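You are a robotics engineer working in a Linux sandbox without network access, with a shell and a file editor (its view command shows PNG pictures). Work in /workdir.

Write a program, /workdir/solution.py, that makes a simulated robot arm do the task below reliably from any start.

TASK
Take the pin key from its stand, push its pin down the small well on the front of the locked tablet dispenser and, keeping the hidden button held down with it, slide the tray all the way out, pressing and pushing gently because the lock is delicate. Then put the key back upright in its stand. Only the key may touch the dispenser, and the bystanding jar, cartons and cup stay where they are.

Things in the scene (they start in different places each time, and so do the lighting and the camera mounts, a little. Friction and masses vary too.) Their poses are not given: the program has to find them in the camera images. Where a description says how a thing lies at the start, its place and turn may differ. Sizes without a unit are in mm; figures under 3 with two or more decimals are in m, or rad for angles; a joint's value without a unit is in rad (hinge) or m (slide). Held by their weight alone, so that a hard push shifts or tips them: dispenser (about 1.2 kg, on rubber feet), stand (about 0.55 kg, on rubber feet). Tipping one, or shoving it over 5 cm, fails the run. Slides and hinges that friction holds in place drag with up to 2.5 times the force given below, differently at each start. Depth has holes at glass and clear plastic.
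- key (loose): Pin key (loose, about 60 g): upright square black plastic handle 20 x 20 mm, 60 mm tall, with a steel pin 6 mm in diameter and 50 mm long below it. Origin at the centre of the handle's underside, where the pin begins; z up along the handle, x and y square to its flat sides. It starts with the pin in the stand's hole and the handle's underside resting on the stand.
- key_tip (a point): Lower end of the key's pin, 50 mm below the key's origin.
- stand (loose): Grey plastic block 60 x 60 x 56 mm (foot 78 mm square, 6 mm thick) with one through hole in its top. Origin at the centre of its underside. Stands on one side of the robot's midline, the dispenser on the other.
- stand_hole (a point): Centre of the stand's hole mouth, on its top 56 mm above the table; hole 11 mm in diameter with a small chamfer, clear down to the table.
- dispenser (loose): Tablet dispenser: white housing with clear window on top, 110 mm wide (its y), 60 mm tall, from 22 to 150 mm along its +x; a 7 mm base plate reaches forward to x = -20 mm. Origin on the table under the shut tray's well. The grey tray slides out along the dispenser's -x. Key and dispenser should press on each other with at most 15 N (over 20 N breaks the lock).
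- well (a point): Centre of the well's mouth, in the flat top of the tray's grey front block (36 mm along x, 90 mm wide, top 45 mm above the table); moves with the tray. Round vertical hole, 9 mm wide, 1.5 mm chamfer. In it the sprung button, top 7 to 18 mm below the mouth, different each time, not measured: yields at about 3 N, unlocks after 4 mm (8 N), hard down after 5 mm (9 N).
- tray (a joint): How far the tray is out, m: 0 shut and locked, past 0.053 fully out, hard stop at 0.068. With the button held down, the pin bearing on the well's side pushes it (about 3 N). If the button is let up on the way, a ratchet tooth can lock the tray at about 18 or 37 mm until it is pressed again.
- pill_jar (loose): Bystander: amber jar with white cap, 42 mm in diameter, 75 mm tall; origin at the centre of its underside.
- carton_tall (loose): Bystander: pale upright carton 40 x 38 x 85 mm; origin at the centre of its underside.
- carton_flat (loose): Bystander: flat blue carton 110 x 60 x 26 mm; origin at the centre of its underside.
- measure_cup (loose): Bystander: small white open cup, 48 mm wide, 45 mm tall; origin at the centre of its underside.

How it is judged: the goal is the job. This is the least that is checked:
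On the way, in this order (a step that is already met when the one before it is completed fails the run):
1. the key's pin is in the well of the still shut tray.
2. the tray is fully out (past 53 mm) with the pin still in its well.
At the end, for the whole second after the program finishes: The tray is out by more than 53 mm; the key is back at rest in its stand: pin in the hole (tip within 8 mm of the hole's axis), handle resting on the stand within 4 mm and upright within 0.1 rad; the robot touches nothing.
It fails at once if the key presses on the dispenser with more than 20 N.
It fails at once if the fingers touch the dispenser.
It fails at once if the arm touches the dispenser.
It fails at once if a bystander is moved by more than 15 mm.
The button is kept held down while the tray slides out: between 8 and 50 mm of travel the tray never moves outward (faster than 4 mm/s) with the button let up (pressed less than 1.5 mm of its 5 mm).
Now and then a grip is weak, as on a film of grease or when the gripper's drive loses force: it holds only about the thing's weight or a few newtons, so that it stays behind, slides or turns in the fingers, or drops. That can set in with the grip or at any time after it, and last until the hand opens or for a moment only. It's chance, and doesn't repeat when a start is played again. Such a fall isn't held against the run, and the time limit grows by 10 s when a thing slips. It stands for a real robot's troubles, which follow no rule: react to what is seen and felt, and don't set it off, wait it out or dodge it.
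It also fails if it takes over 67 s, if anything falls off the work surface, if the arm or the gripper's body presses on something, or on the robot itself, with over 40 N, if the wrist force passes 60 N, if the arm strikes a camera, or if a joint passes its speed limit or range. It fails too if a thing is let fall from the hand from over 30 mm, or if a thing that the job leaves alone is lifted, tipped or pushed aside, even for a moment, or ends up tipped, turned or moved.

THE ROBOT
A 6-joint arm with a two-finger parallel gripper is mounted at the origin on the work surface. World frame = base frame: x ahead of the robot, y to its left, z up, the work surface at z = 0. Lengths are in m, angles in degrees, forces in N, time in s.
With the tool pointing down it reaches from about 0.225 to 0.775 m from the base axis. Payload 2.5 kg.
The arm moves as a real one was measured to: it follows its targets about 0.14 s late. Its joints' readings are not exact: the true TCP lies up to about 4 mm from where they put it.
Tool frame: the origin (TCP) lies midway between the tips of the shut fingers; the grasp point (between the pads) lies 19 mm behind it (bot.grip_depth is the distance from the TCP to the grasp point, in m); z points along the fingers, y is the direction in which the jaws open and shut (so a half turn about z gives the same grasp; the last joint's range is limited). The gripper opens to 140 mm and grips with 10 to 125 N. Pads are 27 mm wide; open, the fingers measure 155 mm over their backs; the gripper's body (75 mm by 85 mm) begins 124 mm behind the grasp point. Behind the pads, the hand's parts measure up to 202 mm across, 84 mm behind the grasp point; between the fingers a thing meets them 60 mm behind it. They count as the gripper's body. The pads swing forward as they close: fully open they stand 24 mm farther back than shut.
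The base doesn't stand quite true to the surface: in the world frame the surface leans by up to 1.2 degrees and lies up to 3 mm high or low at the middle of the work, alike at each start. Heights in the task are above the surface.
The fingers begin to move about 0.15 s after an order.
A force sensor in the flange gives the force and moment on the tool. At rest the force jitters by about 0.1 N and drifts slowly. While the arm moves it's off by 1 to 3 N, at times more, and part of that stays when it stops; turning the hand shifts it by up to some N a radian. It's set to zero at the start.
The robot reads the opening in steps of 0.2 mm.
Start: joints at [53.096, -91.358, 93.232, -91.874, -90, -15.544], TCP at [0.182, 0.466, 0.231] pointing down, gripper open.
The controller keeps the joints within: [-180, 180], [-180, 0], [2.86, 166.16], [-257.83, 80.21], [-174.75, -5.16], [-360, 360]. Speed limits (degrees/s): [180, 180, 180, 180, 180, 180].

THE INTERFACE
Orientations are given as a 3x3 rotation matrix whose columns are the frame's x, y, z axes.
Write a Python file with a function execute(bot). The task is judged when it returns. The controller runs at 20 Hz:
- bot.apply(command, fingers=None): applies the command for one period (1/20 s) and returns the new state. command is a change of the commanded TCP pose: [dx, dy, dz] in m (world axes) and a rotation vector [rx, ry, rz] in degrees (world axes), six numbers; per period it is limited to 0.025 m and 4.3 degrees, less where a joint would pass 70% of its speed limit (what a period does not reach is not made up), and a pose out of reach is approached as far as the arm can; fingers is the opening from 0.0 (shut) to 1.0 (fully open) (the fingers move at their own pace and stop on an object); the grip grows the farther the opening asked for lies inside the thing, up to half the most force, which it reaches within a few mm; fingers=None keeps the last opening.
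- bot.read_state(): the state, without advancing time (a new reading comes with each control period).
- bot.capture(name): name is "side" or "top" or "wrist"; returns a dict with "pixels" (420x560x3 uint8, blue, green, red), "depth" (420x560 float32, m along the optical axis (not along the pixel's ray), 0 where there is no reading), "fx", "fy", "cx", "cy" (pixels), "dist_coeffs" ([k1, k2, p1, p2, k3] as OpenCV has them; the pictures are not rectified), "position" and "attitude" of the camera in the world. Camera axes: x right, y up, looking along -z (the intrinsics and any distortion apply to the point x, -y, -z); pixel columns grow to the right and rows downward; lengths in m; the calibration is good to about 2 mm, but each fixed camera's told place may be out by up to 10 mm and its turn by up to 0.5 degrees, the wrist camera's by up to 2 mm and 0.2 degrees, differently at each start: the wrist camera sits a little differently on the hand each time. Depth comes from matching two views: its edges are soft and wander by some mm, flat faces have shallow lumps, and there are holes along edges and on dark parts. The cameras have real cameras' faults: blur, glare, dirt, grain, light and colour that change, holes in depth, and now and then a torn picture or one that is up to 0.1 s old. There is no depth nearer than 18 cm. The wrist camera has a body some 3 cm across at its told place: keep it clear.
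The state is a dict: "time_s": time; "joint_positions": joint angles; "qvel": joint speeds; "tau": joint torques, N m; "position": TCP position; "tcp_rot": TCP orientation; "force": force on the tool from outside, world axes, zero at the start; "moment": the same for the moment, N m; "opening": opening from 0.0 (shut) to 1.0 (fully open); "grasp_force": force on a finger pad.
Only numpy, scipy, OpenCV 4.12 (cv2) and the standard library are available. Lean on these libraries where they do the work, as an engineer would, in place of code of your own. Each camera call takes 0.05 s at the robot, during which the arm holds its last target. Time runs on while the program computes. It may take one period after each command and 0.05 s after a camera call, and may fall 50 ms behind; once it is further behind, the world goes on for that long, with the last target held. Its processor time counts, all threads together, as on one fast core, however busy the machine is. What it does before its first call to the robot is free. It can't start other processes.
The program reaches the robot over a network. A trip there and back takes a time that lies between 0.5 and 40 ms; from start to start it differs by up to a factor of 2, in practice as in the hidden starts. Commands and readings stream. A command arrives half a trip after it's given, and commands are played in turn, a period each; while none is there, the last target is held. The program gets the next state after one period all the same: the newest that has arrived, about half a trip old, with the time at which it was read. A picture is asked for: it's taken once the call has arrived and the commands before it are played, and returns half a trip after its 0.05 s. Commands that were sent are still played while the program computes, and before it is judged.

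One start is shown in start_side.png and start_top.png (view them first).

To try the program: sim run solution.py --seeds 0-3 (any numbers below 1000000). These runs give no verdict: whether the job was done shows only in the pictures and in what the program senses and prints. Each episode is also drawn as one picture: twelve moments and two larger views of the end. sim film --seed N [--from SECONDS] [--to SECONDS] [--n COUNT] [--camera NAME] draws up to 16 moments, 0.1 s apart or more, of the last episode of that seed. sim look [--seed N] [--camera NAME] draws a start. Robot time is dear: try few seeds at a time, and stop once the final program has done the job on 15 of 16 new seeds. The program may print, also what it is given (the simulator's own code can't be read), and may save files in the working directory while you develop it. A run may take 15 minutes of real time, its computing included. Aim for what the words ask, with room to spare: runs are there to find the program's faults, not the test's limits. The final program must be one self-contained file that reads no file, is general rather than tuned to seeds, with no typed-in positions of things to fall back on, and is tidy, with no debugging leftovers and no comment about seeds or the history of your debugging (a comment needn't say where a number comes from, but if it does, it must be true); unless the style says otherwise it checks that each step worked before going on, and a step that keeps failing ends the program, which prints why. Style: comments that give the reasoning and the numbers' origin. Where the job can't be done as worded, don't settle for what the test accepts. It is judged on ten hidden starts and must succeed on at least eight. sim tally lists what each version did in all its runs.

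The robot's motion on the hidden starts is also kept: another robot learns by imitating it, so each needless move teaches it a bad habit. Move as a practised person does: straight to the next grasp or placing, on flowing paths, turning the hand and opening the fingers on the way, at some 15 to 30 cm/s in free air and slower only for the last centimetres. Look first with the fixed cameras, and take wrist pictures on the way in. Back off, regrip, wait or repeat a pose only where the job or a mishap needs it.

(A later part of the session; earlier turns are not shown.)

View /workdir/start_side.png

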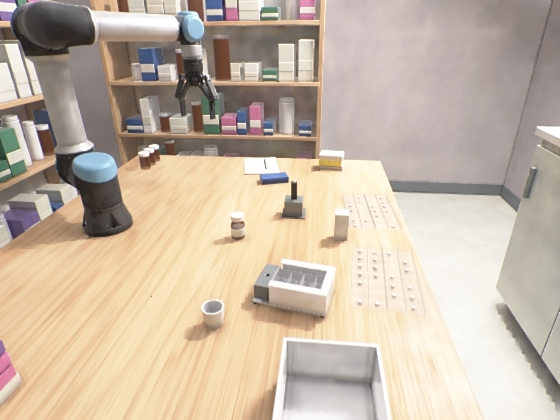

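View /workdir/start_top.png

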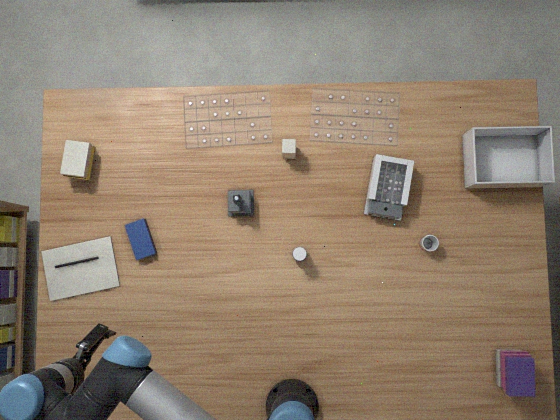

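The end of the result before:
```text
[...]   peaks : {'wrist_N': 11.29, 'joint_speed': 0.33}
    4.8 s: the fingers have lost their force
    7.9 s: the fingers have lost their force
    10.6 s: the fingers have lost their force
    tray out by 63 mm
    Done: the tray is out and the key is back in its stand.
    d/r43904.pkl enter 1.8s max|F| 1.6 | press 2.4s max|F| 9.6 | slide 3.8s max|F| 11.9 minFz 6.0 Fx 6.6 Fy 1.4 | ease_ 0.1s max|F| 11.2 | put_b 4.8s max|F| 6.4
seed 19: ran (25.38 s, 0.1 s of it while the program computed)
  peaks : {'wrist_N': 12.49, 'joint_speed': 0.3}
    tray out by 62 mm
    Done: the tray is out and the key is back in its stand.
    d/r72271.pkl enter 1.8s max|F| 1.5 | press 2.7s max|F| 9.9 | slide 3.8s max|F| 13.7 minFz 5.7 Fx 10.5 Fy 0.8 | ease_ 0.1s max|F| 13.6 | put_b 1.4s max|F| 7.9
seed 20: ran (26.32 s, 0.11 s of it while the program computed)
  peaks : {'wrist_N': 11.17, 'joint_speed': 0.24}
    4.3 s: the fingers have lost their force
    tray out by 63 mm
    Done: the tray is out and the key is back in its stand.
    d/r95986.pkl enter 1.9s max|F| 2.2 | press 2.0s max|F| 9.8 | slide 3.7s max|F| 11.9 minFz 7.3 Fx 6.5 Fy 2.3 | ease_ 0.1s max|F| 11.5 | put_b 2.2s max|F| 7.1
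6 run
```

```bash
cd /workdir; python3 sq.py d/r43904.pkl; python3 tr.py d/r43904.pkl 4.4 8.2 2;python3 tr.py d/r72271.pkl 11.5 18 2
```

```text
4.58 close 0.0 61.1 18.1 [  0.1   0.1 -49.6]
4.83 take_key 0.0 18.5 19.4 [ -0.2  -0.1 -48.8]
4.88 recover 0.0 9.0 19.6 [ -0.2  -0.1 -46.9]
6.69 open 0.39999999999999997 0.0 27.7 [  0.4   0.1 -53.2]
7.61 close 0.0 61.1 18.1 [  0.1   0.1 -49.8]
7.91 take_key 0.0 28.2 19.1 [ -0.3  -0.2 -47. ]
7.96 recover 0.0 23.8 19.3 [ -0.3  -0.2 -43.5]
9.47 open 0.39999999999999997 0.0 27.1 [  0.3   0.2 -50.5]
10.39 close 0.0 61.1 18.1 [  0.1   0.1 -49.8]
10.64 take_key 0.0 25.4 19.3 [ -0.2  -0.1 -49. ]
10.69 recover 0.0 4.7 19.8 [ -0.2  -0.1 -47. ]
11.86 open 0.39999999999999997 0.0 27.7 [  0.3   0.2 -53.3]
12.77 close 0.0 61.1 18.1 [  0.2   0.1 -49.9]
30.80 open 0.39999999999999997 0.0 26.0 [ -0.    0.  -50.5]
4.42 close        v [   0.0    0.0    0.0] tip [  -0.0   -0.0  -49.8] F [   0.4   -1.6    0.1] 48.1 0.0
4.53 close        v [   0.0    0.0    0.0] tip [  -0.0   -0.0  -49.9] F [   0.3   -1.7    0.3] 23.2 0.0
4.62 close        v [   0.0    0.0    0.0] tip [   0.1    0.1  -49.7] F [  -0.5   -1.8    2.8] 18.1 61.2
4.72 take_key     v [  -0.1    0.2   22.0] tip [   0.1    0.1  -49.6] F [  -0.1   -1.7    1.7] 18.1 61.2
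4.83 take_key     v [  -0.5    0.6   94.4] tip [  -0.2   -0.1  -48.8] F [  -0.0   -1.9   -1.4] 19.4 18.5
4.92 recover      v [   0.0    0.0    0.0] tip [  -0.1   -0.0  -44.4] F [   0.5   -1.6    0.3] 19.8 8.1
5.03 recover      v [   0.0    0.0    0.0] tip [   0.1    0.1  -41.9] F [   0.4   -1.6   -1.2] 19.8 8.0
5.24 put_back     v [   0.2   -0.2  -29.8] tip [   0.4    0.1  -42.1] F [   0.5   -0.2    0.3] 19.8 8.0
5.34 put_back     v [   0.1   -0.1  -16.8] tip [   0.4    0.1  -43.7] F [   0.6   -0.3    0.8] 19.8 8.0
5.44 put_back     v [   0.1   -0.1   -9.4] tip [   0.4    0.0  -45.8] F [  -0.1   -0.3    0.7] 19.8 8.0
5.54 put_back     v [   0.0   -0.0   -6.0] tip [   0.4    0.0  -47.1] F [  -0.1   -0.2    0.7] 19.8 8.0
5.64 put_back     v [   0.0   -0.0   -6.0] tip [   0.4    0.0  -48.0] F [  -0.1   -0.1    0.6] 19.8 8.0
5.74 put_back     v [   0.0   -0.0   -6.0] tip [   0.4    0.0  -48.7] F [  -0.1    0.0    0.5] 19.8 8.0
5.84 put_back     v [   0.0   -0.0   -6.0] tip [   0.4    0.1  -49.3] F [  -0.5    0.3    0.7] 19.8 8.0
5.94 put_back     v [   0.0   -0.0   -6.0] tip [   0.4    0.1  -49.9] F [  -0.5   -0.2    1.0] 19.8 8.0
6.04 put_back     v [   0.0   -0.0   -6.0] tip [   0.4    0.1  -50.5] F [  -0.4    0.1    2.2] 19.8 8.0
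6.14 put_back     v [   0.0   -0.0   -6.0] tip [   0.4    0.1  -51.0] F [  -0.5   -0.4    2.3] 19.8 8.0
6.24 put_back     v [   0.0   -0.0   -6.0] tip [   0.4    0.1  -51.6] F [  -0.4   -0.2    1.8] 19.8 8.0
6.34 put_back     v [   0.0   -0.0   -6.0] tip [   0.4    0.1  -52.2] F [  -0.6   -0.4    2.3] 19.8 8.0
6.44 put_back     v [   0.0   -0.0   -6.0] tip [   0.4    0.1  -52.8] F [  -1.0   -0.2    2.3] 19.8 8.0
6.54 put_back     v [  -0.1    0.1   17.6] tip [   0.4    0.1  -53.4] F [  -0.5    0.1    2.3] 19.8 8.0
6.64 open         v [   0.0    0.0    0.0] tip [   0.4    0.0  -53.4] F [   0.1    0.1    1.3] 19.8 7.8
6.74 open         v [   0.0    0.0    0.0] tip [   0.4    0.1  -53.1] F [   0.4    0.2    1.5] 40.0 0.0
6.84 take_key     v [   0.0    0.0    0.0] tip [   0.4    0.1  -53.1] F [  -0.1    0.0    1.7] 55.9 0.0
7.01 take_key     v [   0.1   -0.0    1.0] tip [   0.2    0.1  -52.8] F [   0.1   -0.1    1.4] 55.9 0.0
7.11 take_key     v [   1.3   -0.3   13.3] tip [   0.2    0.1  -52.7] F [  -0.1    0.1    1.6] 55.9 0.0
7.21 take_key     v [   0.7   -0.1    7.2] tip [   0.2    0.1  -52.1] F [  -0.1    0.2    1.8] 55.9 0.0
7.31 close        v [   0.0    0.0    0.0] tip [  -0.0    0.0  -50.5] F [   0.1   -0.2    1.6] 55.9 0.0
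7.41 close        v [   0.0    0.0    0.0] tip [   0.0    0.0  -50.2] F [  -0.1   -0.1    1.3] 55.9 0.0
7.51 close        v [   0.0    0.0    0.0] tip [   0.0    0.0  -50.1] F [  -0.0   -0.1    1.5] 35.7 0.0
7.61 close        v [   0.0    0.0    0.0] tip [   0.1    0.1  -49.8] F [  -0.3    0.0    2.4] 18.1 61.1
7.71 take_key     v [  -0.0    0.0    2.6] tip [   0.1    0.1  -49.9] F [  -0.5   -0.0    3.7] 18.1 61.2
7.81 take_key     v [  -0.3    0.4   55.6] tip [  -0.0    0.0  -49.7] F [  -0.2    0.0    0.2] 18.1 61.3
7.91 take_key     v [  -0.7    0.9  128.0] tip [  -0.3   -0.2  -47.0] F [   0.4   -0.4   -0.4] 19.1 28.2
8.01 recover      v [   0.0    0.0    0.0] tip [  -0.0    0.0  -39.7] F [   0.1   -0.1    0.9] 19.3 23.3
8.11 recover      v [   0.0    0.0    0.0] tip [   0.1    0.1  -36.0] F [  -0.3    0.4    0.7] 19.3 23.2
11.53 press_button v [   0.0   -0.0   -1.3] tip [   0.2   -0.1  -17.9] F [  -1.7    0.2    7.4] 18.1 61.6
11.63 press_button v [   0.0   -0.0   -1.3] tip [   0.2   -0.1  -18.1] F [  -1.4    0.6    7.9] 18.1 61.6
11.73 press_button v [   0.0   -0.0   -1.3] tip [   0.2   -0.1  -18.2] F [  -1.4    0.4    7.5] 18.1 61.6
11.83 press_button v [   0.0   -0.0   -1.3] tip [   0.2   -0.1  -18.3] F [  -1.0    0.1    8.0] 18.1 61.6
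11.93 press_button v [   0.0   -0.0   -1.3] tip [   0.2   -0.1  -18.4] F [  -1.6    0.5    8.4] 18.1 61.6
12.03 press_button v [   0.0   -0.0   -1.3] tip [   0.2   -0.1  -18.5] F [  -1.2    0.4    8.1] 18.1 61.6
12.13 press_button v [   0.0   -0.0   -1.3] tip [   0.2   -0.1  -18.7] F [  -1.1    0.5    8.9] 18.1 61.7
12.23 press_button v [   0.0   -0.0   -1.3] tip [   0.2   -0.1  -18.8] F [  -1.2    0.4    8.7] 18.1 61.7
12.33 press_button v [   0.0   -0.0   -1.3] tip [   0.2   -0.1  -18.9] F [  -1.3    0.3    9.0] 18.1 61.7
12.43 press_button v [   0.0   -0.0   -1.3] tip [   0.2   -0.2  -19.0] F [  -1.7    0.6    8.6] 18.1 61.7
12.53 press_button v [   0.0   -0.0   -1.3] tip [   0.2   -0.2  -19.1] F [  -1.8    0.5    9.7] 18.1 61.8
12.63 slide_tray   v [  -5.7    1.7   -0.3] tip [   0.2   -0.2  -19.2] F [  -1.4    0.5    9.9] 18.1 61.9
12.73 slide_tray   v [  -5.7    1.7   -0.2] tip [   0.1   -0.2  -19.2] F [  -0.8    0.6   10.1] 18.1 61.8
12.83 slide_tray   v [  -5.7    1.7   -0.4] tip [  -0.2   -0.2  -19.1] F [   1.1    0.5    9.1] 18.1 61.7
12.93 slide_tray   v [  -5.7    1.7   -0.5] tip [  -0.5   -0.2  -19.1] F [   2.5    0.8    9.0] 18.1 61.7
13.03 slide_tray   v [  -5.7    1.7   -0.5] tip [  -1.0   -0.2  -19.1] F [   2.0    0.4    8.3] 18.1 61.6
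13.13 slide_tray   v [  -5.7    1.7   -0.1] tip [  -1.7   -0.3  -19.2] F [   2.3   -0.0    7.7] 18.1 63.1
13.23 slide_tray   v [  -5.7    1.7   -1.7] tip [  -2.1   -0.2  -19.2] F [   4.9   -0.0    6.4] 18.1 66.8
13.33 slide_tray   v [  -5.7    1.7   -1.7] tip [  -2.4   -0.2  -19.2] F [   6.7    0.3    5.7] 18.1 66.8
13.43 slide_tray   v [  -5.7    1.7   -0.3] tip [  -2.9   -0.2  -19.3] F [   6.6   -0.1    7.0] 18.1 66.9
13.53 slide_tray   v [  -5.7    1.7   -0.9] tip [  -3.3   -0.2  -19.3] F [   7.9    0.1    6.7] 18.1 66.8
13.63 slide_tray   v [  -5.7    1.7   -1.0] tip [  -3.7   -0.2  -19.3] F [   8.7    0.0    6.3] 18.1 66.8
13.73 slide_tray   v [ -11.5    3.5   -0.4] tip [  -4.2   -0.3  -19.3] F [   8.6    0.1    7.3] 18.1 67.0
13.83 slide_tray   v [ -17.2    5.2   -0.6] tip [  -5.1   -0.3  -19.3] F [   8.8    0.3    7.9] 18.1 67.0
13.93 slide_tray   v [ -23.0    6.9   -0.6] tip [  -6.5   -0.3  -19.4] F [   8.8    0.5    8.0] 18.1 67.0
14.03 slide_tray   v [ -23.9    7.2   -0.6] tip [  -8.5   -0.3  -19.4] F [   8.8    0.1    8.4] 18.1 67.0
14.13 slide_tray   v [ -23.9    7.2   -0.8] tip [ -10.9   -0.3  -19.5] F [   8.8   -0.5    8.1] 18.1 67.0
14.23 slide_tray   v [ -23.9    7.2   -0.7] tip [ -13.3   -0.3  -19.5] F [   9.5    0.3    8.4] 18.1 67.0
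14.33 slide_tray   v [ -23.9    7.2   -0.7] tip [ -15.8   -0.4  -19.5] F [   9.5   -0.1    8.8] 18.1 67.0
14.43 slide_tray   v [ -23.9    7.2   -0.1] tip [ -18.2   -0.4  -19.5] F [   9.4   -0.3    8.5] 18.1 67.0
14.53 slide_tray   v [ -23.9    7.2   -0.3] tip [ -20.7   -0.4  -19.5] F [   9.1   -0.4    8.6] 18.1 67.0
14.63 slide_tray   v [ -23.9    7.2   -0.8] tip [ -23.2   -0.4  -19.6] F [   8.8   -0.6    8.5] 18.1 67.0
14.73 slide_tray   v [ -23.9    7.2   -0.6] tip [ -25.7   -0.4  -19.6] F [   8.6   -0.1    8.0] 18.1 67.0
14.83 slide_tray   v [ -23.9    7.2   -0.6] tip [ -28.2   -0.4  -19.6] F [   9.6    0.2    8.9] 18.1 67.0
14.93 slide_tray   v [ -23.9    7.2   -0.0] tip [ -30.7   -0.4  -19.6] F [   9.0    0.1    8.6] 18.1 67.0
15.03 slide_tray   v [ -23.9    7.2   -0.8] tip [ -33.2   -0.4  -19.6] F [   9.5    0.5    8.7] 18.1 67.0
15.13 slide_tray   v [ -23.9    7.2   -0.9] tip [ -35.7   -0.4  -19.7] F [   9.9   -0.0    8.5] 18.1 67.0
15.23 slide_tray   v [ -23.9    7.2   -0.2] tip [ -38.2   -0.4  -19.7] F [   9.6   -0.1    9.3] 18.1 67.0
15.33 slide_tray   v [ -23.9    7.2   -0.1] tip [ -40.7   -0.4  -19.7] F [   9.8   -0.3    8.9] 18.1 67.0
15.43 slide_tray   v [ -23.9    7.2   -0.2] tip [ -43.2   -0.4  -19.7] F [   9.6    0.2    8.9] 18.1 67.0
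15.53 slide_tray   v [ -23.9    7.2   -0.2] tip [ -45.7   -0.4  -19.7] F [   9.7   -0.1    8.9] 18.1 67.0
15.63 slide_tray   v [ -23.9    7.2   -0.2] tip [ -48.2   -0.4  -19.7] F [   9.4   -0.2    9.1] 18.1 67.0
15.73 slide_tray   v [ -23.9    7.2   -0.3] tip [ -50.7   -0.4  -19.7] F [   9.7   -0.2    8.8] 18.1 67.1
15.83 slide_tray   v [ -23.9    7.2   -0.4] tip [ -53.2   -0.4  -19.8] F [   9.9   -0.3    9.3] 18.1 67.0
15.93 slide_tray   v [ -21.0    6.3   -0.0] tip [ -55.6   -0.4  -19.8] F [   9.3   -0.4    9.2] 18.1 67.0
16.03 slide_tray   v [ -17.5    5.3   -0.5] tip [ -58.0   -0.5  -19.8] F [   9.2    0.4    8.5] 18.1 67.1
16.13 slide_tray   v [ -13.7    4.1   -0.1] tip [ -60.0   -0.5  -19.8] F [   9.4    0.1    9.4] 18.1 67.1
16.23 slide_tray   v [  -9.7    2.9    0.0] tip [ -61.7   -0.5  -19.8] F [   9.2   -0.2    9.6] 18.1 67.1
16.33 slide_tray   v [  -5.7    1.7   -0.1] tip [ -62.9   -0.5  -19.8] F [   9.3   -0.2    9.8] 18.1 67.1
16.43 ease_off     v [   0.0    0.0    0.0] tip [ -63.8   -0.5  -19.8] F [   9.2    0.1    9.6] 18.1 67.1
16.53 open_tray    v [   1.5   -0.7    5.4] tip [ -64.0   -0.4  -19.8] F [   9.4    0.2    9.1] 18.1 67.1
16.63 open_tray    v [   5.9   -2.8   21.6] tip [ -64.3   -0.4  -19.7] F [   7.8   -0.2    5.8] 18.1 66.9
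16.73 open_tray    v [   7.8   -3.7   28.5] tip [ -64.6   -0.3  -18.8] F [   6.9   -0.0    2.5] 18.1 66.5
16.83 open_tray    v [   4.6   -2.1   39.3] tip [ -64.3   -0.3  -16.8] F [   3.1   -0.3    1.3] 18.1 66.4
16.93 open_tray    v [   0.0    0.1   96.7] tip [ -64.2   -0.2  -13.9] F [   3.4    0.1   -1.3] 18.1 66.2
17.03 open_tray    v [  -0.9    0.7  147.4] tip [ -64.1   -0.2   -7.4] F [   2.6   -0.6   -2.5] 18.1 66.2
17.13 open_tray    v [  -0.9    0.7  150.0] tip [ -64.3   -0.3    4.0] F [   0.3   -0.1   -1.1] 18.1 66.2
17.23 open_tray    v [  -0.9    0.7  150.0] tip [ -64.2   -0.4   18.1] F [   0.5   -0.2   -1.0] 18.1 66.2
17.33 open_tray    v [  -0.9    0.7  149.0] tip [ -64.1   -0.4   32.9] F [  -0.2   -0.7   -1.4] 18.1 66.2
17.43 open_tray    v [  -0.6    0.5  101.5] tip [ -64.0   -0.4   47.7] F [   0.1   -0.8   -0.8] 18.1 66.2
17.60 carry_to     v [   5.5   23.8   18.8] tip [ -63.9   -0.1   66.4] F [   0.6   -0.9   -1.1] 18.1 66.2
17.70 carry_to     v [  26.6  112.3  -16.4] tip [ -64.1    1.3   70.2] F [   0.8   -1.0   -0.4] 18.1 66.2
17.80 carry_to     v [  50.3  212.9   -1.8] tip [ -64.6    8.1   70.6] F [   0.5   -1.8    0.2] 18.1 66.2
17.90 carry_to     v [  61.9  262.3   -0.8] tip [ -65.5   23.8   70.1] F [  -0.4   -1.6   -0.4] 18.1 66.2
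18.00 carry_to     v [  62.1  262.8   -0.8] tip [ -66.8   46.8   70.1] F [   1.2   -0.8    0.5] 18.1 66.2
```

```bash
cd /workdir; python3 tr.py d/r72271.pkl 12.9 13.3; grep -A12 "seed 19: ran" log | grep grip; python3 - <<'E'
s=open('solution.py').read()
def rep(a,b):
    global s
    assert s.count(a)==1,a
    s=s.replace(a,b)
rep('''            # Below 4.8 N the button would be less than 1.5 mm down.
            let_up = push[2] < 5.5 or arm.squeeze < FIRM_SQUEEZE
            if let_up or np.linalg.norm(push) > 14.5:''','''            # Friction on the well's side can hide 3 N of the button's 9; less than that is a slip.
            let_up = push[2] < 4.8 or arm.squeeze < FIRM_SQUEEZE
            if let_up or np.linalg.norm(push) > 14.8:''')
rep('''            # Hold the press within a band. The drag bends the arm upward, taking about 0.3 N of
            # press per newton, which 0.025 mm per newton puts back.
            excess = push[2] - np.clip(push[2], HOLD_FORCE - 0.3, HOLD_FORCE + 0.7)
''','''            # Hold the press within a band, a little lower on a stiff tray so that press and drag
            # together stay under 15 N. The drag also bends the arm upward, taking about 0.3 N of
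            # press per newton, which 0.025 mm per newton puts back.
            hold = HOLD_FORCE - 0.15 * max(drag - 5.0, 0)
            excess = push[2] - np.clip(push[2], hold - 0.3, hold + 0.7)
''')
open('solution.py','w').write(s)
E
cat > f1.py <<'E'

# fault injection: pretend that the first press slips, to exercise the regrip in the well
_pb=Job.press_button
def _press(self):
    if not hasattr(self,'_x'):
        self._x=1
        while self.push()[2]<2: self.arm.tick(-.008*PERIOD*UP)
        raise Slipped('INJECTED')
    _pb(self)
Job.press_button=_press
E
cat solution.py hook.py f1.py > dev1.py; sim run dev1.py --seeds 21-22 > log; python3 sm.py log v
cat > f2.py <<'E'

# fault injection: stand the key on the free table and let it topple
_ot=Job.open_tray
def _open(self):
    arm=self.arm
    if not hasattr(self,'_x'):
        self._x=1
        p=self.stand.copy();p[0]-=.13;p[1]+=.09*np.sign(p[1])
        arm.finish();arm.follow(self.aim_tip(np.r_[p[:2],.11]));arm.dwell(.2);v=arm.look();p=v.above_table(p,.003)
        yaw=(p[0]*7919%1-.5)*4;lean=np.radians(25)*np.sign(p[1]*7919%1-.5)
        arm.follow(arm.head_for(p-attitude(yaw,lean)@self.grip.tip,yaw,lean));arm.dwell(.2)
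        arm.open();arm.dwell(.3);print('injected',arm.time,yaw,lean);raise Dropped('INJECTED')
    _ot(self)
Job.open_tray=_open
E
cat solution.py hook.py f2.py > dev2.py; sim run dev2.py --seeds 23 > log2; python3 sm.py log2 v; tail -2 log2
```

```text
12.93 slide_tray   v [  -5.7    1.7   -0.5] tip [  -0.5   -0.2  -19.1] F [   2.5    0.8    9.0] 18.1 61.7
12.98 slide_tray   v [  -5.7    1.7   -0.5] tip [  -0.7   -0.2  -19.1] F [   2.7    0.7    8.3] 18.1 61.7
13.03 slide_tray   v [  -5.7    1.7   -0.5] tip [  -1.0   -0.2  -19.1] F [   2.0    0.4    8.3] 18.1 61.6
13.08 slide_tray   v [  -5.7    1.7    0.0] tip [  -1.3   -0.2  -19.1] F [   1.3   -0.3    8.0] 18.1 62.0
13.13 slide_tray   v [  -5.7    1.7   -0.1] tip [  -1.7   -0.3  -19.2] F [   2.3   -0.0    7.7] 18.1 63.1
13.18 slide_tray   v [  -5.7    1.7   -1.1] tip [  -2.0   -0.2  -19.3] F [   4.1    0.1    6.6] 18.1 66.9
13.23 slide_tray   v [  -5.7    1.7   -1.7] tip [  -2.1   -0.2  -19.2] F [   4.9   -0.0    6.4] 18.1 66.8
13.28 slide_tray   v [  -5.7    1.7   -1.3] tip [  -2.3   -0.2  -19.2] F [   6.1    0.2    5.9] 18.1 66.8
    grip 4.7417 [-2.814   0.079  41.8405] 0.0
    grip 7.5 [-2.6884  0.0815 41.7808] -0.10000000000004228
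    grip 7.9667 [-2.7166  0.1699 41.8373] -0.20000000000004192
    grip 17.4333 [-2.6839  0.1373 44.3999] -4.263256414560602e-14
    grip 19.75 [-2.7135  0.1612 44.3923] 0.09999999999995701
    grip 20.2083 [-2.7087  0.0696 44.1886] 0.09999999999995701
    grip 22.0667 [-2.7069  0.0789 44.1904] 0.6999999999999549
seed 21: ran (16.83 s, 0.23 s of it while the program computed)
  peaks : {'wrist_N': 3.58, 'joint_speed': 0.31}
    grip 5.8583 [-1.4982 -0.0521 41.3779] -0.20000000000004192
    9.2 s: the key is not to be seen in the hand
    9.9 s: the key is not to be seen in the hand
    10.6 s: the key is not to be seen in the hand
    11.3 s: the key is not to be seen in the hand
    11.9 s: the key is not to be seen in the hand
    12.6 s: the key is not to be seen in the hand
    13.3 s: the key is not to be seen in the hand
    14.0 s: the key is not to be seen in the hand
    14.7 s: the key is not to be seen in the hand
    15.4 s: the key is not to be seen in the hand
    Stopped: too many mishaps
    d/r01630.pkl 
seed 22: ran (26.38 s, 0.12 s of it while the program computed)
  peaks : {'wrist_N': 11.35, 'joint_speed': 0.28}
    4.6 s: the fingers have lost their force
    grip 4.7667 [-1.2158 -1.256  34.4329] 0.09999999999995701
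    grip 4.7667 [-1.3048 -1.2197 34.0891] 0.09999999999995701
    grip 7.3417 [-1.2595 -0.0823 41.7999] 0.09999999999995701
    grip 9.0 [-1.1937  0.015  35.1664] 0.7999999999999545
    grip 9.4667 [-1.2312  0.0323 35.244 ] 0.6999999999999549
    12.4 s: INJECTED; gripping anew
    grip 13.325 [-1.1271  0.0072 35.234 ] 5.799999999999937
    regrip lean 0.7127959203394041
    grip 19.8333 [-1.1174 -0.0456 35.1808] 0.6999999999999549
    tray out by 61 mm
    grip 20.9917 [-1.2201  0.1418 35.5907] 0.5999999999999552
    grip 21.4583 [-1.1481  0.0197 35.3286] 0.5999999999999552
    grip 23.3167 [-1.2106  0.0419 35.4717] 0.8999999999999542
    Done: the tray is out and the key is back in its stand.
    d/r39644.pkl enter 1.8s max|F| 1.1 | press 1.6s max|F| 9.6 | slide 3.7s max|F| 12.2 minFz 7.3 Fx 6.1 Fy 2.0 | ease_ 0.2s max|F| 11.9 | put_b 2.2s max|F| 12.8
2 run
seed 23: ran (14.0 s, 0.12 s of it while the program computed)
  peaks : {'wrist_N': 4.27, 'joint_speed': 0.27}
    grip 5.75 [-1.4701  0.1132 41.0074] -0.30000000000004157
    injected 9.275 -0.49096172059944365 0.4363323129985824
    9.3 s: INJECTED
    Stopped: the fallen key lies where the hand cannot get at it
    d/r43442.pkl 
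1 run
seed 23 drawn, picture: /workdir/pics/film_29_23.png
1 run
```

```bash
cd /workdir; python3 sq.py d/r01630.pkl;  python3 sq.py d/r39644.pkl; python3 - <<'E'
import pickle,cv2,numpy as np
g=pickle.load(open('d/r01630.pkl','rb'));P=[(c,s) for n,c,s in g['pics'] if n=='wrist'];print([s['time_s'] for c,s in P])
def dz(c):
    z=cv2.applyColorMap(np.clip((c['depth']-.18)/.34*255,0,255).astype(np.uint8),cv2.COLORMAP_TURBO);z[c['depth']==0]=0;return z
a=[cv2.resize(x[150:290,250:390],None,fx=4,fy=4) for x in (P[3][0]['pixels'],P[4][0]['pixels'],dz(P[4][0]))]
g=pickle.load(open('d/r43442.pkl','rb'));c=g['pics'][-1][1]
cv2.imwrite('o.png',np.vstack([np.hstack(a),cv2.resize(np.hstack([c['pixels'],dz(c)]),None,fx=1.5,fy=1.5)]))
E
```

View /workdir/o.png

```text
5.51 close 0.0 61.0 18.1 [  0.2  -0.1 -49.2]
4.32 close 0.0 60.9 18.3 [  0.2  -0.  -48.7]
4.57 take_key 0.0 25.1 19.3 [ -0.2   0.  -47.8]
4.62 recover 0.0 4.5 19.8 [ -0.3   0.1 -45.8]
6.08 open 0.39999999999999997 0.0 27.9 [  0.9  -1.1 -53.4]
6.99 close 0.0 61.0 18.3 [  0.2  -0.  -48.7]
8.25 carry_to 0.0 18.8 19.4 [  2.6 -23.8  62.6]
8.30 carry_to 0.0 5.3 19.8 [  3.3 -34.5  63.3]
8.40 carry_to 0.0 66.6 17.8 [  4.9 -59.4  63.7]
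13.12 close 0.0 0.0 23.4 [  0.1  -0.1 -11.9]
13.22 close 0.0 63.4 18.0 [  0.   -0.1 -12. ]
24.23 open 0.39999999999999997 0.0 25.8 [ -0.    0.  -48.2]
[0.0583, 3.6, 4.3583, 5.925, 8.8417, 9.05, 9.2583, 9.525, 9.7417, 9.95, 10.2083, 10.4167, 10.6333, 10.9, 11.1083, 11.3167, 11.575, 11.7917, 12.0083, 12.2667, 12.475, 12.6833, 12.95, 13.1583, 13.3667, 13.625, 13.8417, 14.0583, 14.3167, 14.525, 14.7333, 15.0, 15.2167, 15.425]
```

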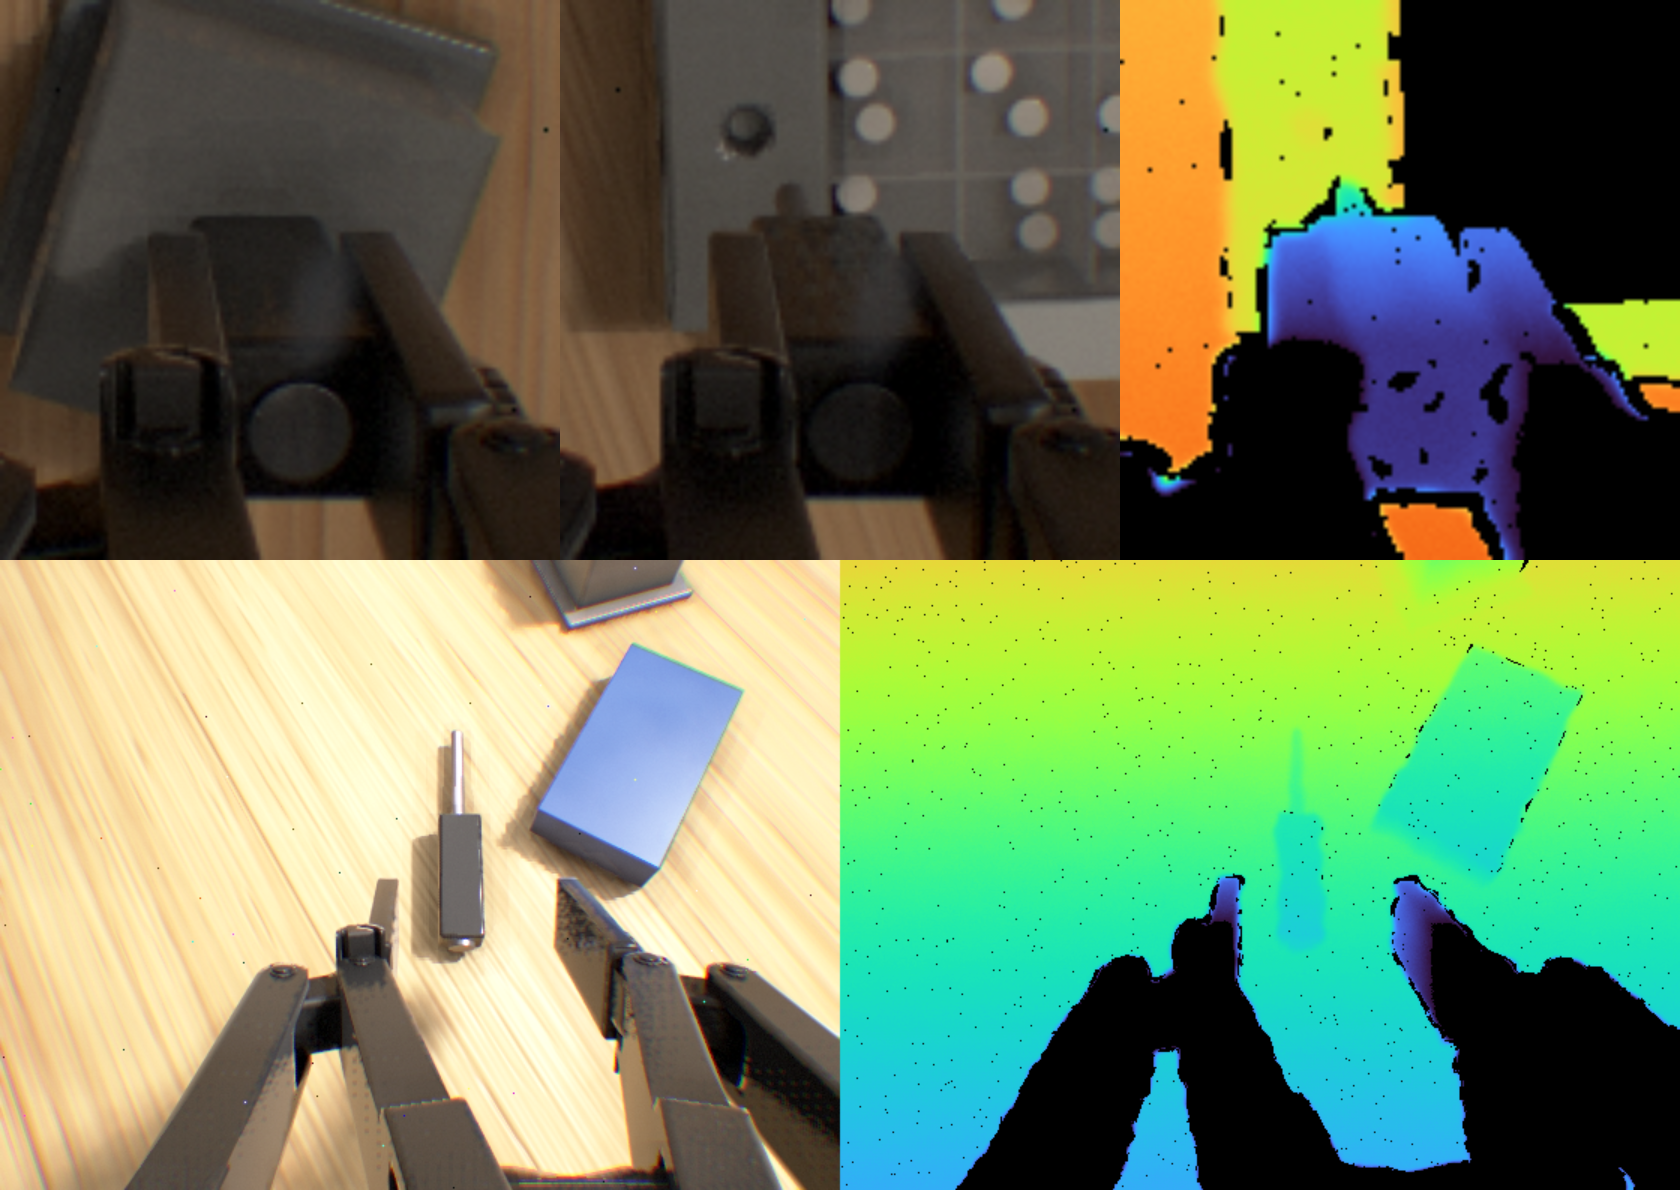

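```bash
cd /workdir; python3 - <<'E'
s=open('solution.py').read()
def rep(a,b):
    global s
    assert s.count(a)==1,a
    s=s.replace(a,b)
def between(a,b,new):
    global s
    i=s.index(a);j=s.index(b,i);s=s[:i]+new+s[j:]
between("def find_disc","def find_cap",'''def best_match(points, score):
    """The grid point under a template's centre where it matched best, and that match."""
    margin = (len(points) - len(score)) // 2
    return points[tuple(np.add(peak(score), margin))], score.max()


def find_hole(view, near, height, radius, search):
    """Centre of a hole's mouth at a known height above the table: a dark disc on plain grey."""
    cell, extent = 0.0004, radius + 0.003
    distance = np.linalg.norm(grid(np.zeros(3), extent, cell), axis=2)
    template = np.clip((distance - radius) / 0.0006, -1, 1).astype(np.float32)
    points = grid(view.above_table(near, height), search + extent, cell)
    score = cv2.matchTemplate(view.sample(points), template, cv2.TM_CCOEFF_NORMED)
    centre, match = best_match(points, score)
    HOLE.append(match)  # DBG
    if match < 0.6:
        raise Retry("the hole is not to be seen")
    return centre


def match_cap(view, near, search):
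    """Place and match (up to 1) of a cap-sized ring of edges, at near's height, bright inside.

    Only the edges' directions count: in the hand's shade the cap is barely brighter than the
    handle, and far dimmer than things beside it.
    """
    cell, extent = 0.0004, CAP_RADIUS + 0.0012
    offsets = grid(np.zeros(3), extent, cell)[..., :2]
    distance = np.linalg.norm(offsets, axis=2, keepdims=True)
    ring = abs(distance - CAP_RADIUS) < 0.0007
    template = (-offsets / (distance + 1e-9) * ring / ring.sum()).astype(np.float32)
    points = grid(near, search + extent, cell)
    slope = np.dstack(np.gradient(cv2.GaussianBlur(view.sample(points), (0, 0), 1.5)))
    slope /= np.linalg.norm(slope, axis=2, keepdims=True) + 0.005
    return best_match(points, cv2.matchTemplate(slope, template, cv2.TM_CCORR))


''')
rep("centre, _ = find_disc(view, near, search, CAP_RADIUS, 1)","centre, _ = match_cap(view, near, search)")
rep("find_disc(view, fix_distance(centre), 0.001, CAP_RADIUS, 1)\n","match_cap(view, fix_distance(centre), 0.001)\n    CAP.append(match)  # DBG\n")
rep("DBG = []  # DBG","DBG, HOLE, CAP = [], [], []  # DBG")
rep('''        return fit.max(), yaw, near[tuple(np.add(peak(fit), len(template) // 2))]''','''        return *best_match(near, fit), yaw''')
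rep('''        return max(map(match, yaws), key=lambda fit: fit[0])''','''        return max(map(match, yaws), key=lambda fit: fit[1])''')
between("    # The outline is nearly","\n    # Beside it",'''    # The outline is nearly the same both ways round: find the axis first, then the tray's end.
    _, _, yaw = best(np.radians(np.arange(-90, 90, 12)))
    centre, _, yaw = best(yaw + np.radians([-8, -4, 0, 4, 8, 172, 176, 180, 184, 188]))
''')
between("        def plan(view, near, search):","        self.needs_regrip = True\n        arm.close()",'''        def plan(view, near, search):
            centre, pin = find_lying_key(view, near, search)
            yaw = arm.goal[3] + wrap(np.arctan2(-pin[0], pin[1]) - arm.goal[3], 2 * np.pi)
            # The pads' lower corners stay 5 mm above the table.
            axes = attitude(yaw, lean)
            grasp = centre + 0.006 * pin + 0.0025 * UP - CAP_IN_HAND[0] * axes[:, 0]
            cap = (centre - (HANDLE_LENGTH / 2 + CAP_RISE) * pin - grasp) @ axes
            return view, grasp, yaw, Grip(cap, np.pi / 2 - lean)

        view, grasp, yaw, _ = sight(arm, lambda view: plan(view, spot, 0.22))
        axes = attitude(yaw, lean)
        if not hand_fits(view, grasp, axes):
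            raise Failure("the fallen key lies where the hand cannot get at it")
        arm.follow(arm.head_for(grasp + 0.14 * axes[:, 2], yaw, lean), overlap=0.2)
        arm.follow(arm.head_for(grasp + 0.06 * axes[:, 2]))
        arm.dwell(0.15)
        _, grasp, yaw, self.grip = sight(arm, lambda view: plan(view, grasp, 0.07))
        arm.follow(arm.head_for(grasp, yaw, speed=0.08))
''')
rep('''class Grip:''','''def hand_fits(view, position, axes):
    """Whether the part-open hand can take this pose beside what stands on the table."""
    cloud = view.cloud(2)[view.depth[::2, ::2] > 0]
    height = view.heights(cloud)
    x, y, z = ((cloud[(height > 0.024) & (height < 0.1)] - position) @ axes).T
    # The fingers take up the first 6 cm, then come the linkage and the body.
    hit = np.where(z < 0.06, (abs(x) < 0.045) & (abs(y) < 0.02), (abs(x) < 0.08) & (abs(y) < 0.04))
    wrist_reach = np.hypot(*(position + 0.35 * axes[:, 2])[:2])
    return hit.sum() < 10 and 0.225 < wrist_reach < 0.82


class Grip:''')
rep('''            let_up = push[2] < 4.8 or arm.squeeze < FIRM_SQUEEZE
''','''            let_up = push[2] < 4.8 or arm.squeeze < FIRM_SQUEEZE
            # In between, only the camera can tell friction from a short slip.
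            if not let_up and push[2] < 7.0 and arm.time > looked + 0.6:
                let_up, looked = self.check_slide() > 0.0012, arm.time
''')
rep("        speed, drag = 0.0, -self.push() @ out\n","        speed, drag, looked = 0.0, -self.push() @ out, 0.0\n")
open('solution.py','w').write(s)
E
cat > t6.py <<'E'
import pickle,glob,time,sys
from solution import *
np.set_printoptions(precision=1,suppress=True,linewidth=250)
for f in sorted(glob.glob('d/r*.pkl')):
    g=pickle.load(open(f,'rb'));W=[(c,s) for n,c,s in g['pics'] if n=='wrist'];c,s=W[0];A=s['tcp_rot']@TOOL_IN_HAND;v=View(c,np.eye(3));m=A.T@(v.origin-s['position']),A.T@v.axes
    o=[];k=[]
    for c,s in W[1:14]:
        v=View(c,np.eye(3));ax=v.axes@m[1].T;p=v.origin-ax@m[0]
        if s['opening']<.16:
            G=find_grip(v.seen_from(p,ax),Grip(CAP_IN_HAND));o.append('%.2f:%s'%(CAP[-1],G and '%.1f,%.1f,%.1f'%tuple(G.cap*1e3)))
        else:
            t=time.process_time();cap=find_cap(v,v.above_table(p,.1185),.028);k.append('%.2f:%s'%(CAP[-1],cap is not None and round(v.heights(cap)*1e3,1)));t=time.process_time()-t
    print(f,*k,'|',*o[:7])
print(t)
E
python3 t6.py
```

```text
d/r01630.pkl 0.96:119.0 0.97:118.9 | 0.96:-1.5,-0.1,41.4 0.94:-1.5,0.0,41.7 0.93:-1.5,-0.1,41.4 0.94:-1.5,-0.1,41.7 0.94:-1.5,-0.1,41.4 0.94:-1.5,-0.1,41.5 0.94:-1.5,-0.1,41.3
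d/r21041.pkl 0.97:118.9 0.97:118.6 0.97:118.9 | 0.97:-1.9,0.4,41.8 0.97:-1.9,0.4,42.0 0.97:-1.8,0.4,41.8 0.97:-1.9,0.4,41.8 0.97:-1.9,0.4,41.9 0.97:-1.9,0.3,41.7
d/r37218.pkl 0.97:118.1 0.97:118.2 0.97:118.4 | 0.97:-3.2,0.2,41.8 0.97:-3.2,0.0,41.6 0.97:-3.2,0.1,41.5 0.96:-3.2,0.0,41.6 0.96:-3.3,0.1,41.5 0.97:-3.3,0.1,41.6
d/r39644.pkl 0.96:119.7 0.97:119.6 0.96:119.6 | 0.97:-1.3,-1.2,34.4 0.96:-1.3,-1.2,34.1 0.95:-1.3,-0.1,41.8 0.95:-1.2,0.0,35.2 0.96:-1.2,0.1,35.2 0.96:-1.2,-0.0,35.2 0.95:-1.1,-0.1,35.2
d/r43442.pkl 0.96:118.4 0.97:118.5 0.30:False 0.38:False | 0.96:-1.5,0.1,41.0 0.96:-1.5,0.2,41.2
d/r43904.pkl 0.96:118.3 0.96:118.5 0.96:118.4 0.96:118.4 0.96:118.4 | 0.95:-1.6,-0.1,41.5 0.95:-1.6,-0.2,41.4 0.95:-1.7,0.0,41.9 0.95:-1.6,-0.0,41.8 0.95:-1.6,-0.0,33.8 0.95:-1.6,0.0,33.6 0.95:-1.6,-0.1,41.7
d/r50616.pkl 0.95:119.0 0.95:118.9 0.95:119.0 | 0.95:-3.4,0.1,41.9 0.94:-3.4,0.1,42.0 0.94:-3.5,0.1,42.1 0.93:-3.5,0.1,42.1 0.94:-3.5,-0.0,41.7 0.95:-3.5,0.1,41.9
d/r50862.pkl 0.97:117.6 0.97:117.9 0.97:118.0 | 0.96:-1.4,0.0,41.1 0.94:-1.5,0.1,41.3 0.95:-1.4,0.1,41.2 0.96:-1.4,0.1,49.0 0.96:-1.4,0.1,48.9 0.97:-1.4,0.0,41.7 0.94:-1.4,0.1,41.8
d/r60135.pkl 0.96:118.8 0.96:118.8 0.96:118.9 | 0.97:-2.2,0.0,41.5 0.97:-2.1,-0.0,41.6 0.97:-2.1,0.0,41.6 0.96:-2.1,0.1,41.9 0.97:-2.1,-0.0,41.4 0.97:-2.1,0.1,41.6 0.97:-2.1,0.0,41.6
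d/r62102.pkl 0.96:118.9 0.96:118.6 0.97:118.9 | 0.96:-2.1,0.2,41.5 0.95:-2.1,0.2,41.6 0.94:-2.1,0.2,41.5 0.95:-2.1,0.2,41.7 0.96:-2.1,0.2,41.6 0.96:-2.1,0.2,41.6 0.96:-2.1,0.2,41.4
d/r62602.pkl 0.97:118.4 0.97:118.9 0.97:118.4 | 0.95:-0.9,-0.3,41.2 0.97:-0.7,-0.3,41.1 0.97:-0.7,-0.2,41.0 0.97:-0.7,-0.3,41.0 0.97:-0.8,-0.2,41.0 0.97:-0.8,-0.1,41.3
d/r72271.pkl 0.96:118.7 0.96:118.8 0.96:119.0 | 0.97:-2.8,0.1,41.8 0.97:-2.7,0.1,41.8 0.97:-2.7,0.1,41.8 0.97:-2.7,0.2,44.4 0.97:-2.7,0.2,44.4 0.97:-2.7,0.1,44.2 0.97:-2.7,0.0,44.2
d/r83044.pkl 0.96:119.0 0.96:119.1 0.96:119.0 | 0.96:-1.0,-0.1,41.6 0.96:-1.1,-0.1,41.6 0.96:-1.1,-0.1,41.3 0.96:-1.1,-0.1,41.5 0.95:-1.1,-0.0,41.6 0.96:-1.1,-0.1,41.5 0.96:-1.0,-0.1,41.4
d/r89861.pkl 0.97:118.8 0.97:118.8 0.97:118.9 | 0.96:-2.5,0.7,41.6 0.95:-2.5,0.7,41.4 0.96:-2.5,0.8,41.8 0.96:-2.5,0.8,41.6 0.95:-2.4,0.7,41.6 0.95:-2.4,0.8,41.7
d/r95986.pkl 0.97:119.0 0.97:118.5 0.97:119.0 0.97:118.9 | 0.96:-1.9,0.3,33.8 0.96:-1.8,0.3,33.3 0.96:-1.8,0.1,41.6 0.95:-1.8,-0.0,41.5 0.95:-1.8,-0.1,41.3 0.95:-1.9,0.1,41.7 0.96:-1.9,0.2,41.8
0.004959144000000304
```

```bash
cd /workdir; sed -i 's/if match < 0.45:/if match < 0.65:/' solution.py; cat solution.py hook.py f2.py > dev2.py; sim run dev2.py --seeds 23-25 > log2; python3 sm.py log2 v; tail -4 log2
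```

```text
seed 23: ran (13.75 s, 0.11 s of it while the program computed)
  peaks : {'wrist_N': 4.24, 'joint_speed': 0.34}
    grip 5.7417 [-1.491   0.1304 41.1251] -0.30000000000004157
    injected 10.2167 0.9984430922322645 0.4363323129985824
    10.2 s: INJECTED
    12.4 s: the key is not to be seen lying on the table
    Stopped: the key is lost
    d/r43442.pkl 
seed 24: ran (12.41 s, 0.12 s of it while the program computed)
  peaks : {'wrist_N': 4.2, 'joint_speed': 0.38}
    grip 4.6917 [-3.3512 -0.0574 41.1769] -0.20000000000004192
    injected 9.3 1.4928332256022259 0.4363323129985824
    9.3 s: INJECTED
    Stopped: the fallen key lies where the hand cannot get at it
    d/r74224.pkl 
seed 25: ran (14.8 s, 0.19 s of it while the program computed)
  peaks : {'wrist_N': 4.97, 'joint_speed': 0.56}
    5.5 s: the fingers have lost their force
    grip 5.7167 [-2.8748  0.0442 33.655 ] -0.4000000000000412
    grip 5.7167 [-2.925  -0.003  33.3406] -0.4000000000000412
    grip 8.0917 [-2.9389 -0.1191 41.5077] -0.10000000000004228
    injected 11.6167 0.04250011721524061 -0.4363323129985824
    11.6 s: INJECTED
    Stopped: the fallen key lies where the hand cannot get at it
    d/r45632.pkl put_b 0.8s max|F| 1.3
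3 run
seed 23 drawn, picture: /workdir/pics/film_32_23.png
seed 24 drawn, picture: /workdir/pics/film_32_24.png
seed 25 drawn, picture: /workdir/pics/film_32_25.png
3 run
```

```bash
cd /workdir; cat > t7.py <<'E'
import pickle,sys
from solution import *
o=[]
for f in sys.argv[1:]:
    g=pickle.load(open(f'd/r{f}.pkl','rb'));n,c,s=g['pics'][-1];v=View(c,np.eye(3));H=v.heights(v.cloud())
    z=cv2.applyColorMap(np.clip((H+.005)/.05*255,0,255).astype(np.uint8),cv2.COLORMAP_TURBO);z[c['depth']==0]=0
    o.append(np.vstack([c['pixels'],z]))
    try:ce,p=find_lying_key(v,s['position'],.25);print(ce,p,np.hypot(*(ce-.2*p)[:2]),s['position'])
    except Retry as e:print(e)
cv2.imwrite('o.png',np.hstack(o))
E
python3 t7.py 43442 74224 45632
```

View /workdir/o.png

```text
the key is not to be seen lying on the table
[0.5126086  0.18366651 0.01017074] [-0.88075341  0.47357516  0.        ] 0.6944794579007478 [0.5349775  0.19811265 0.25150711]
[ 0.29335973 -0.23906923  0.01286531] [ 0.49457373 -0.86913568 -0.        ] 0.20509846982585422 [ 0.30933659 -0.31595555  0.25276282]
```

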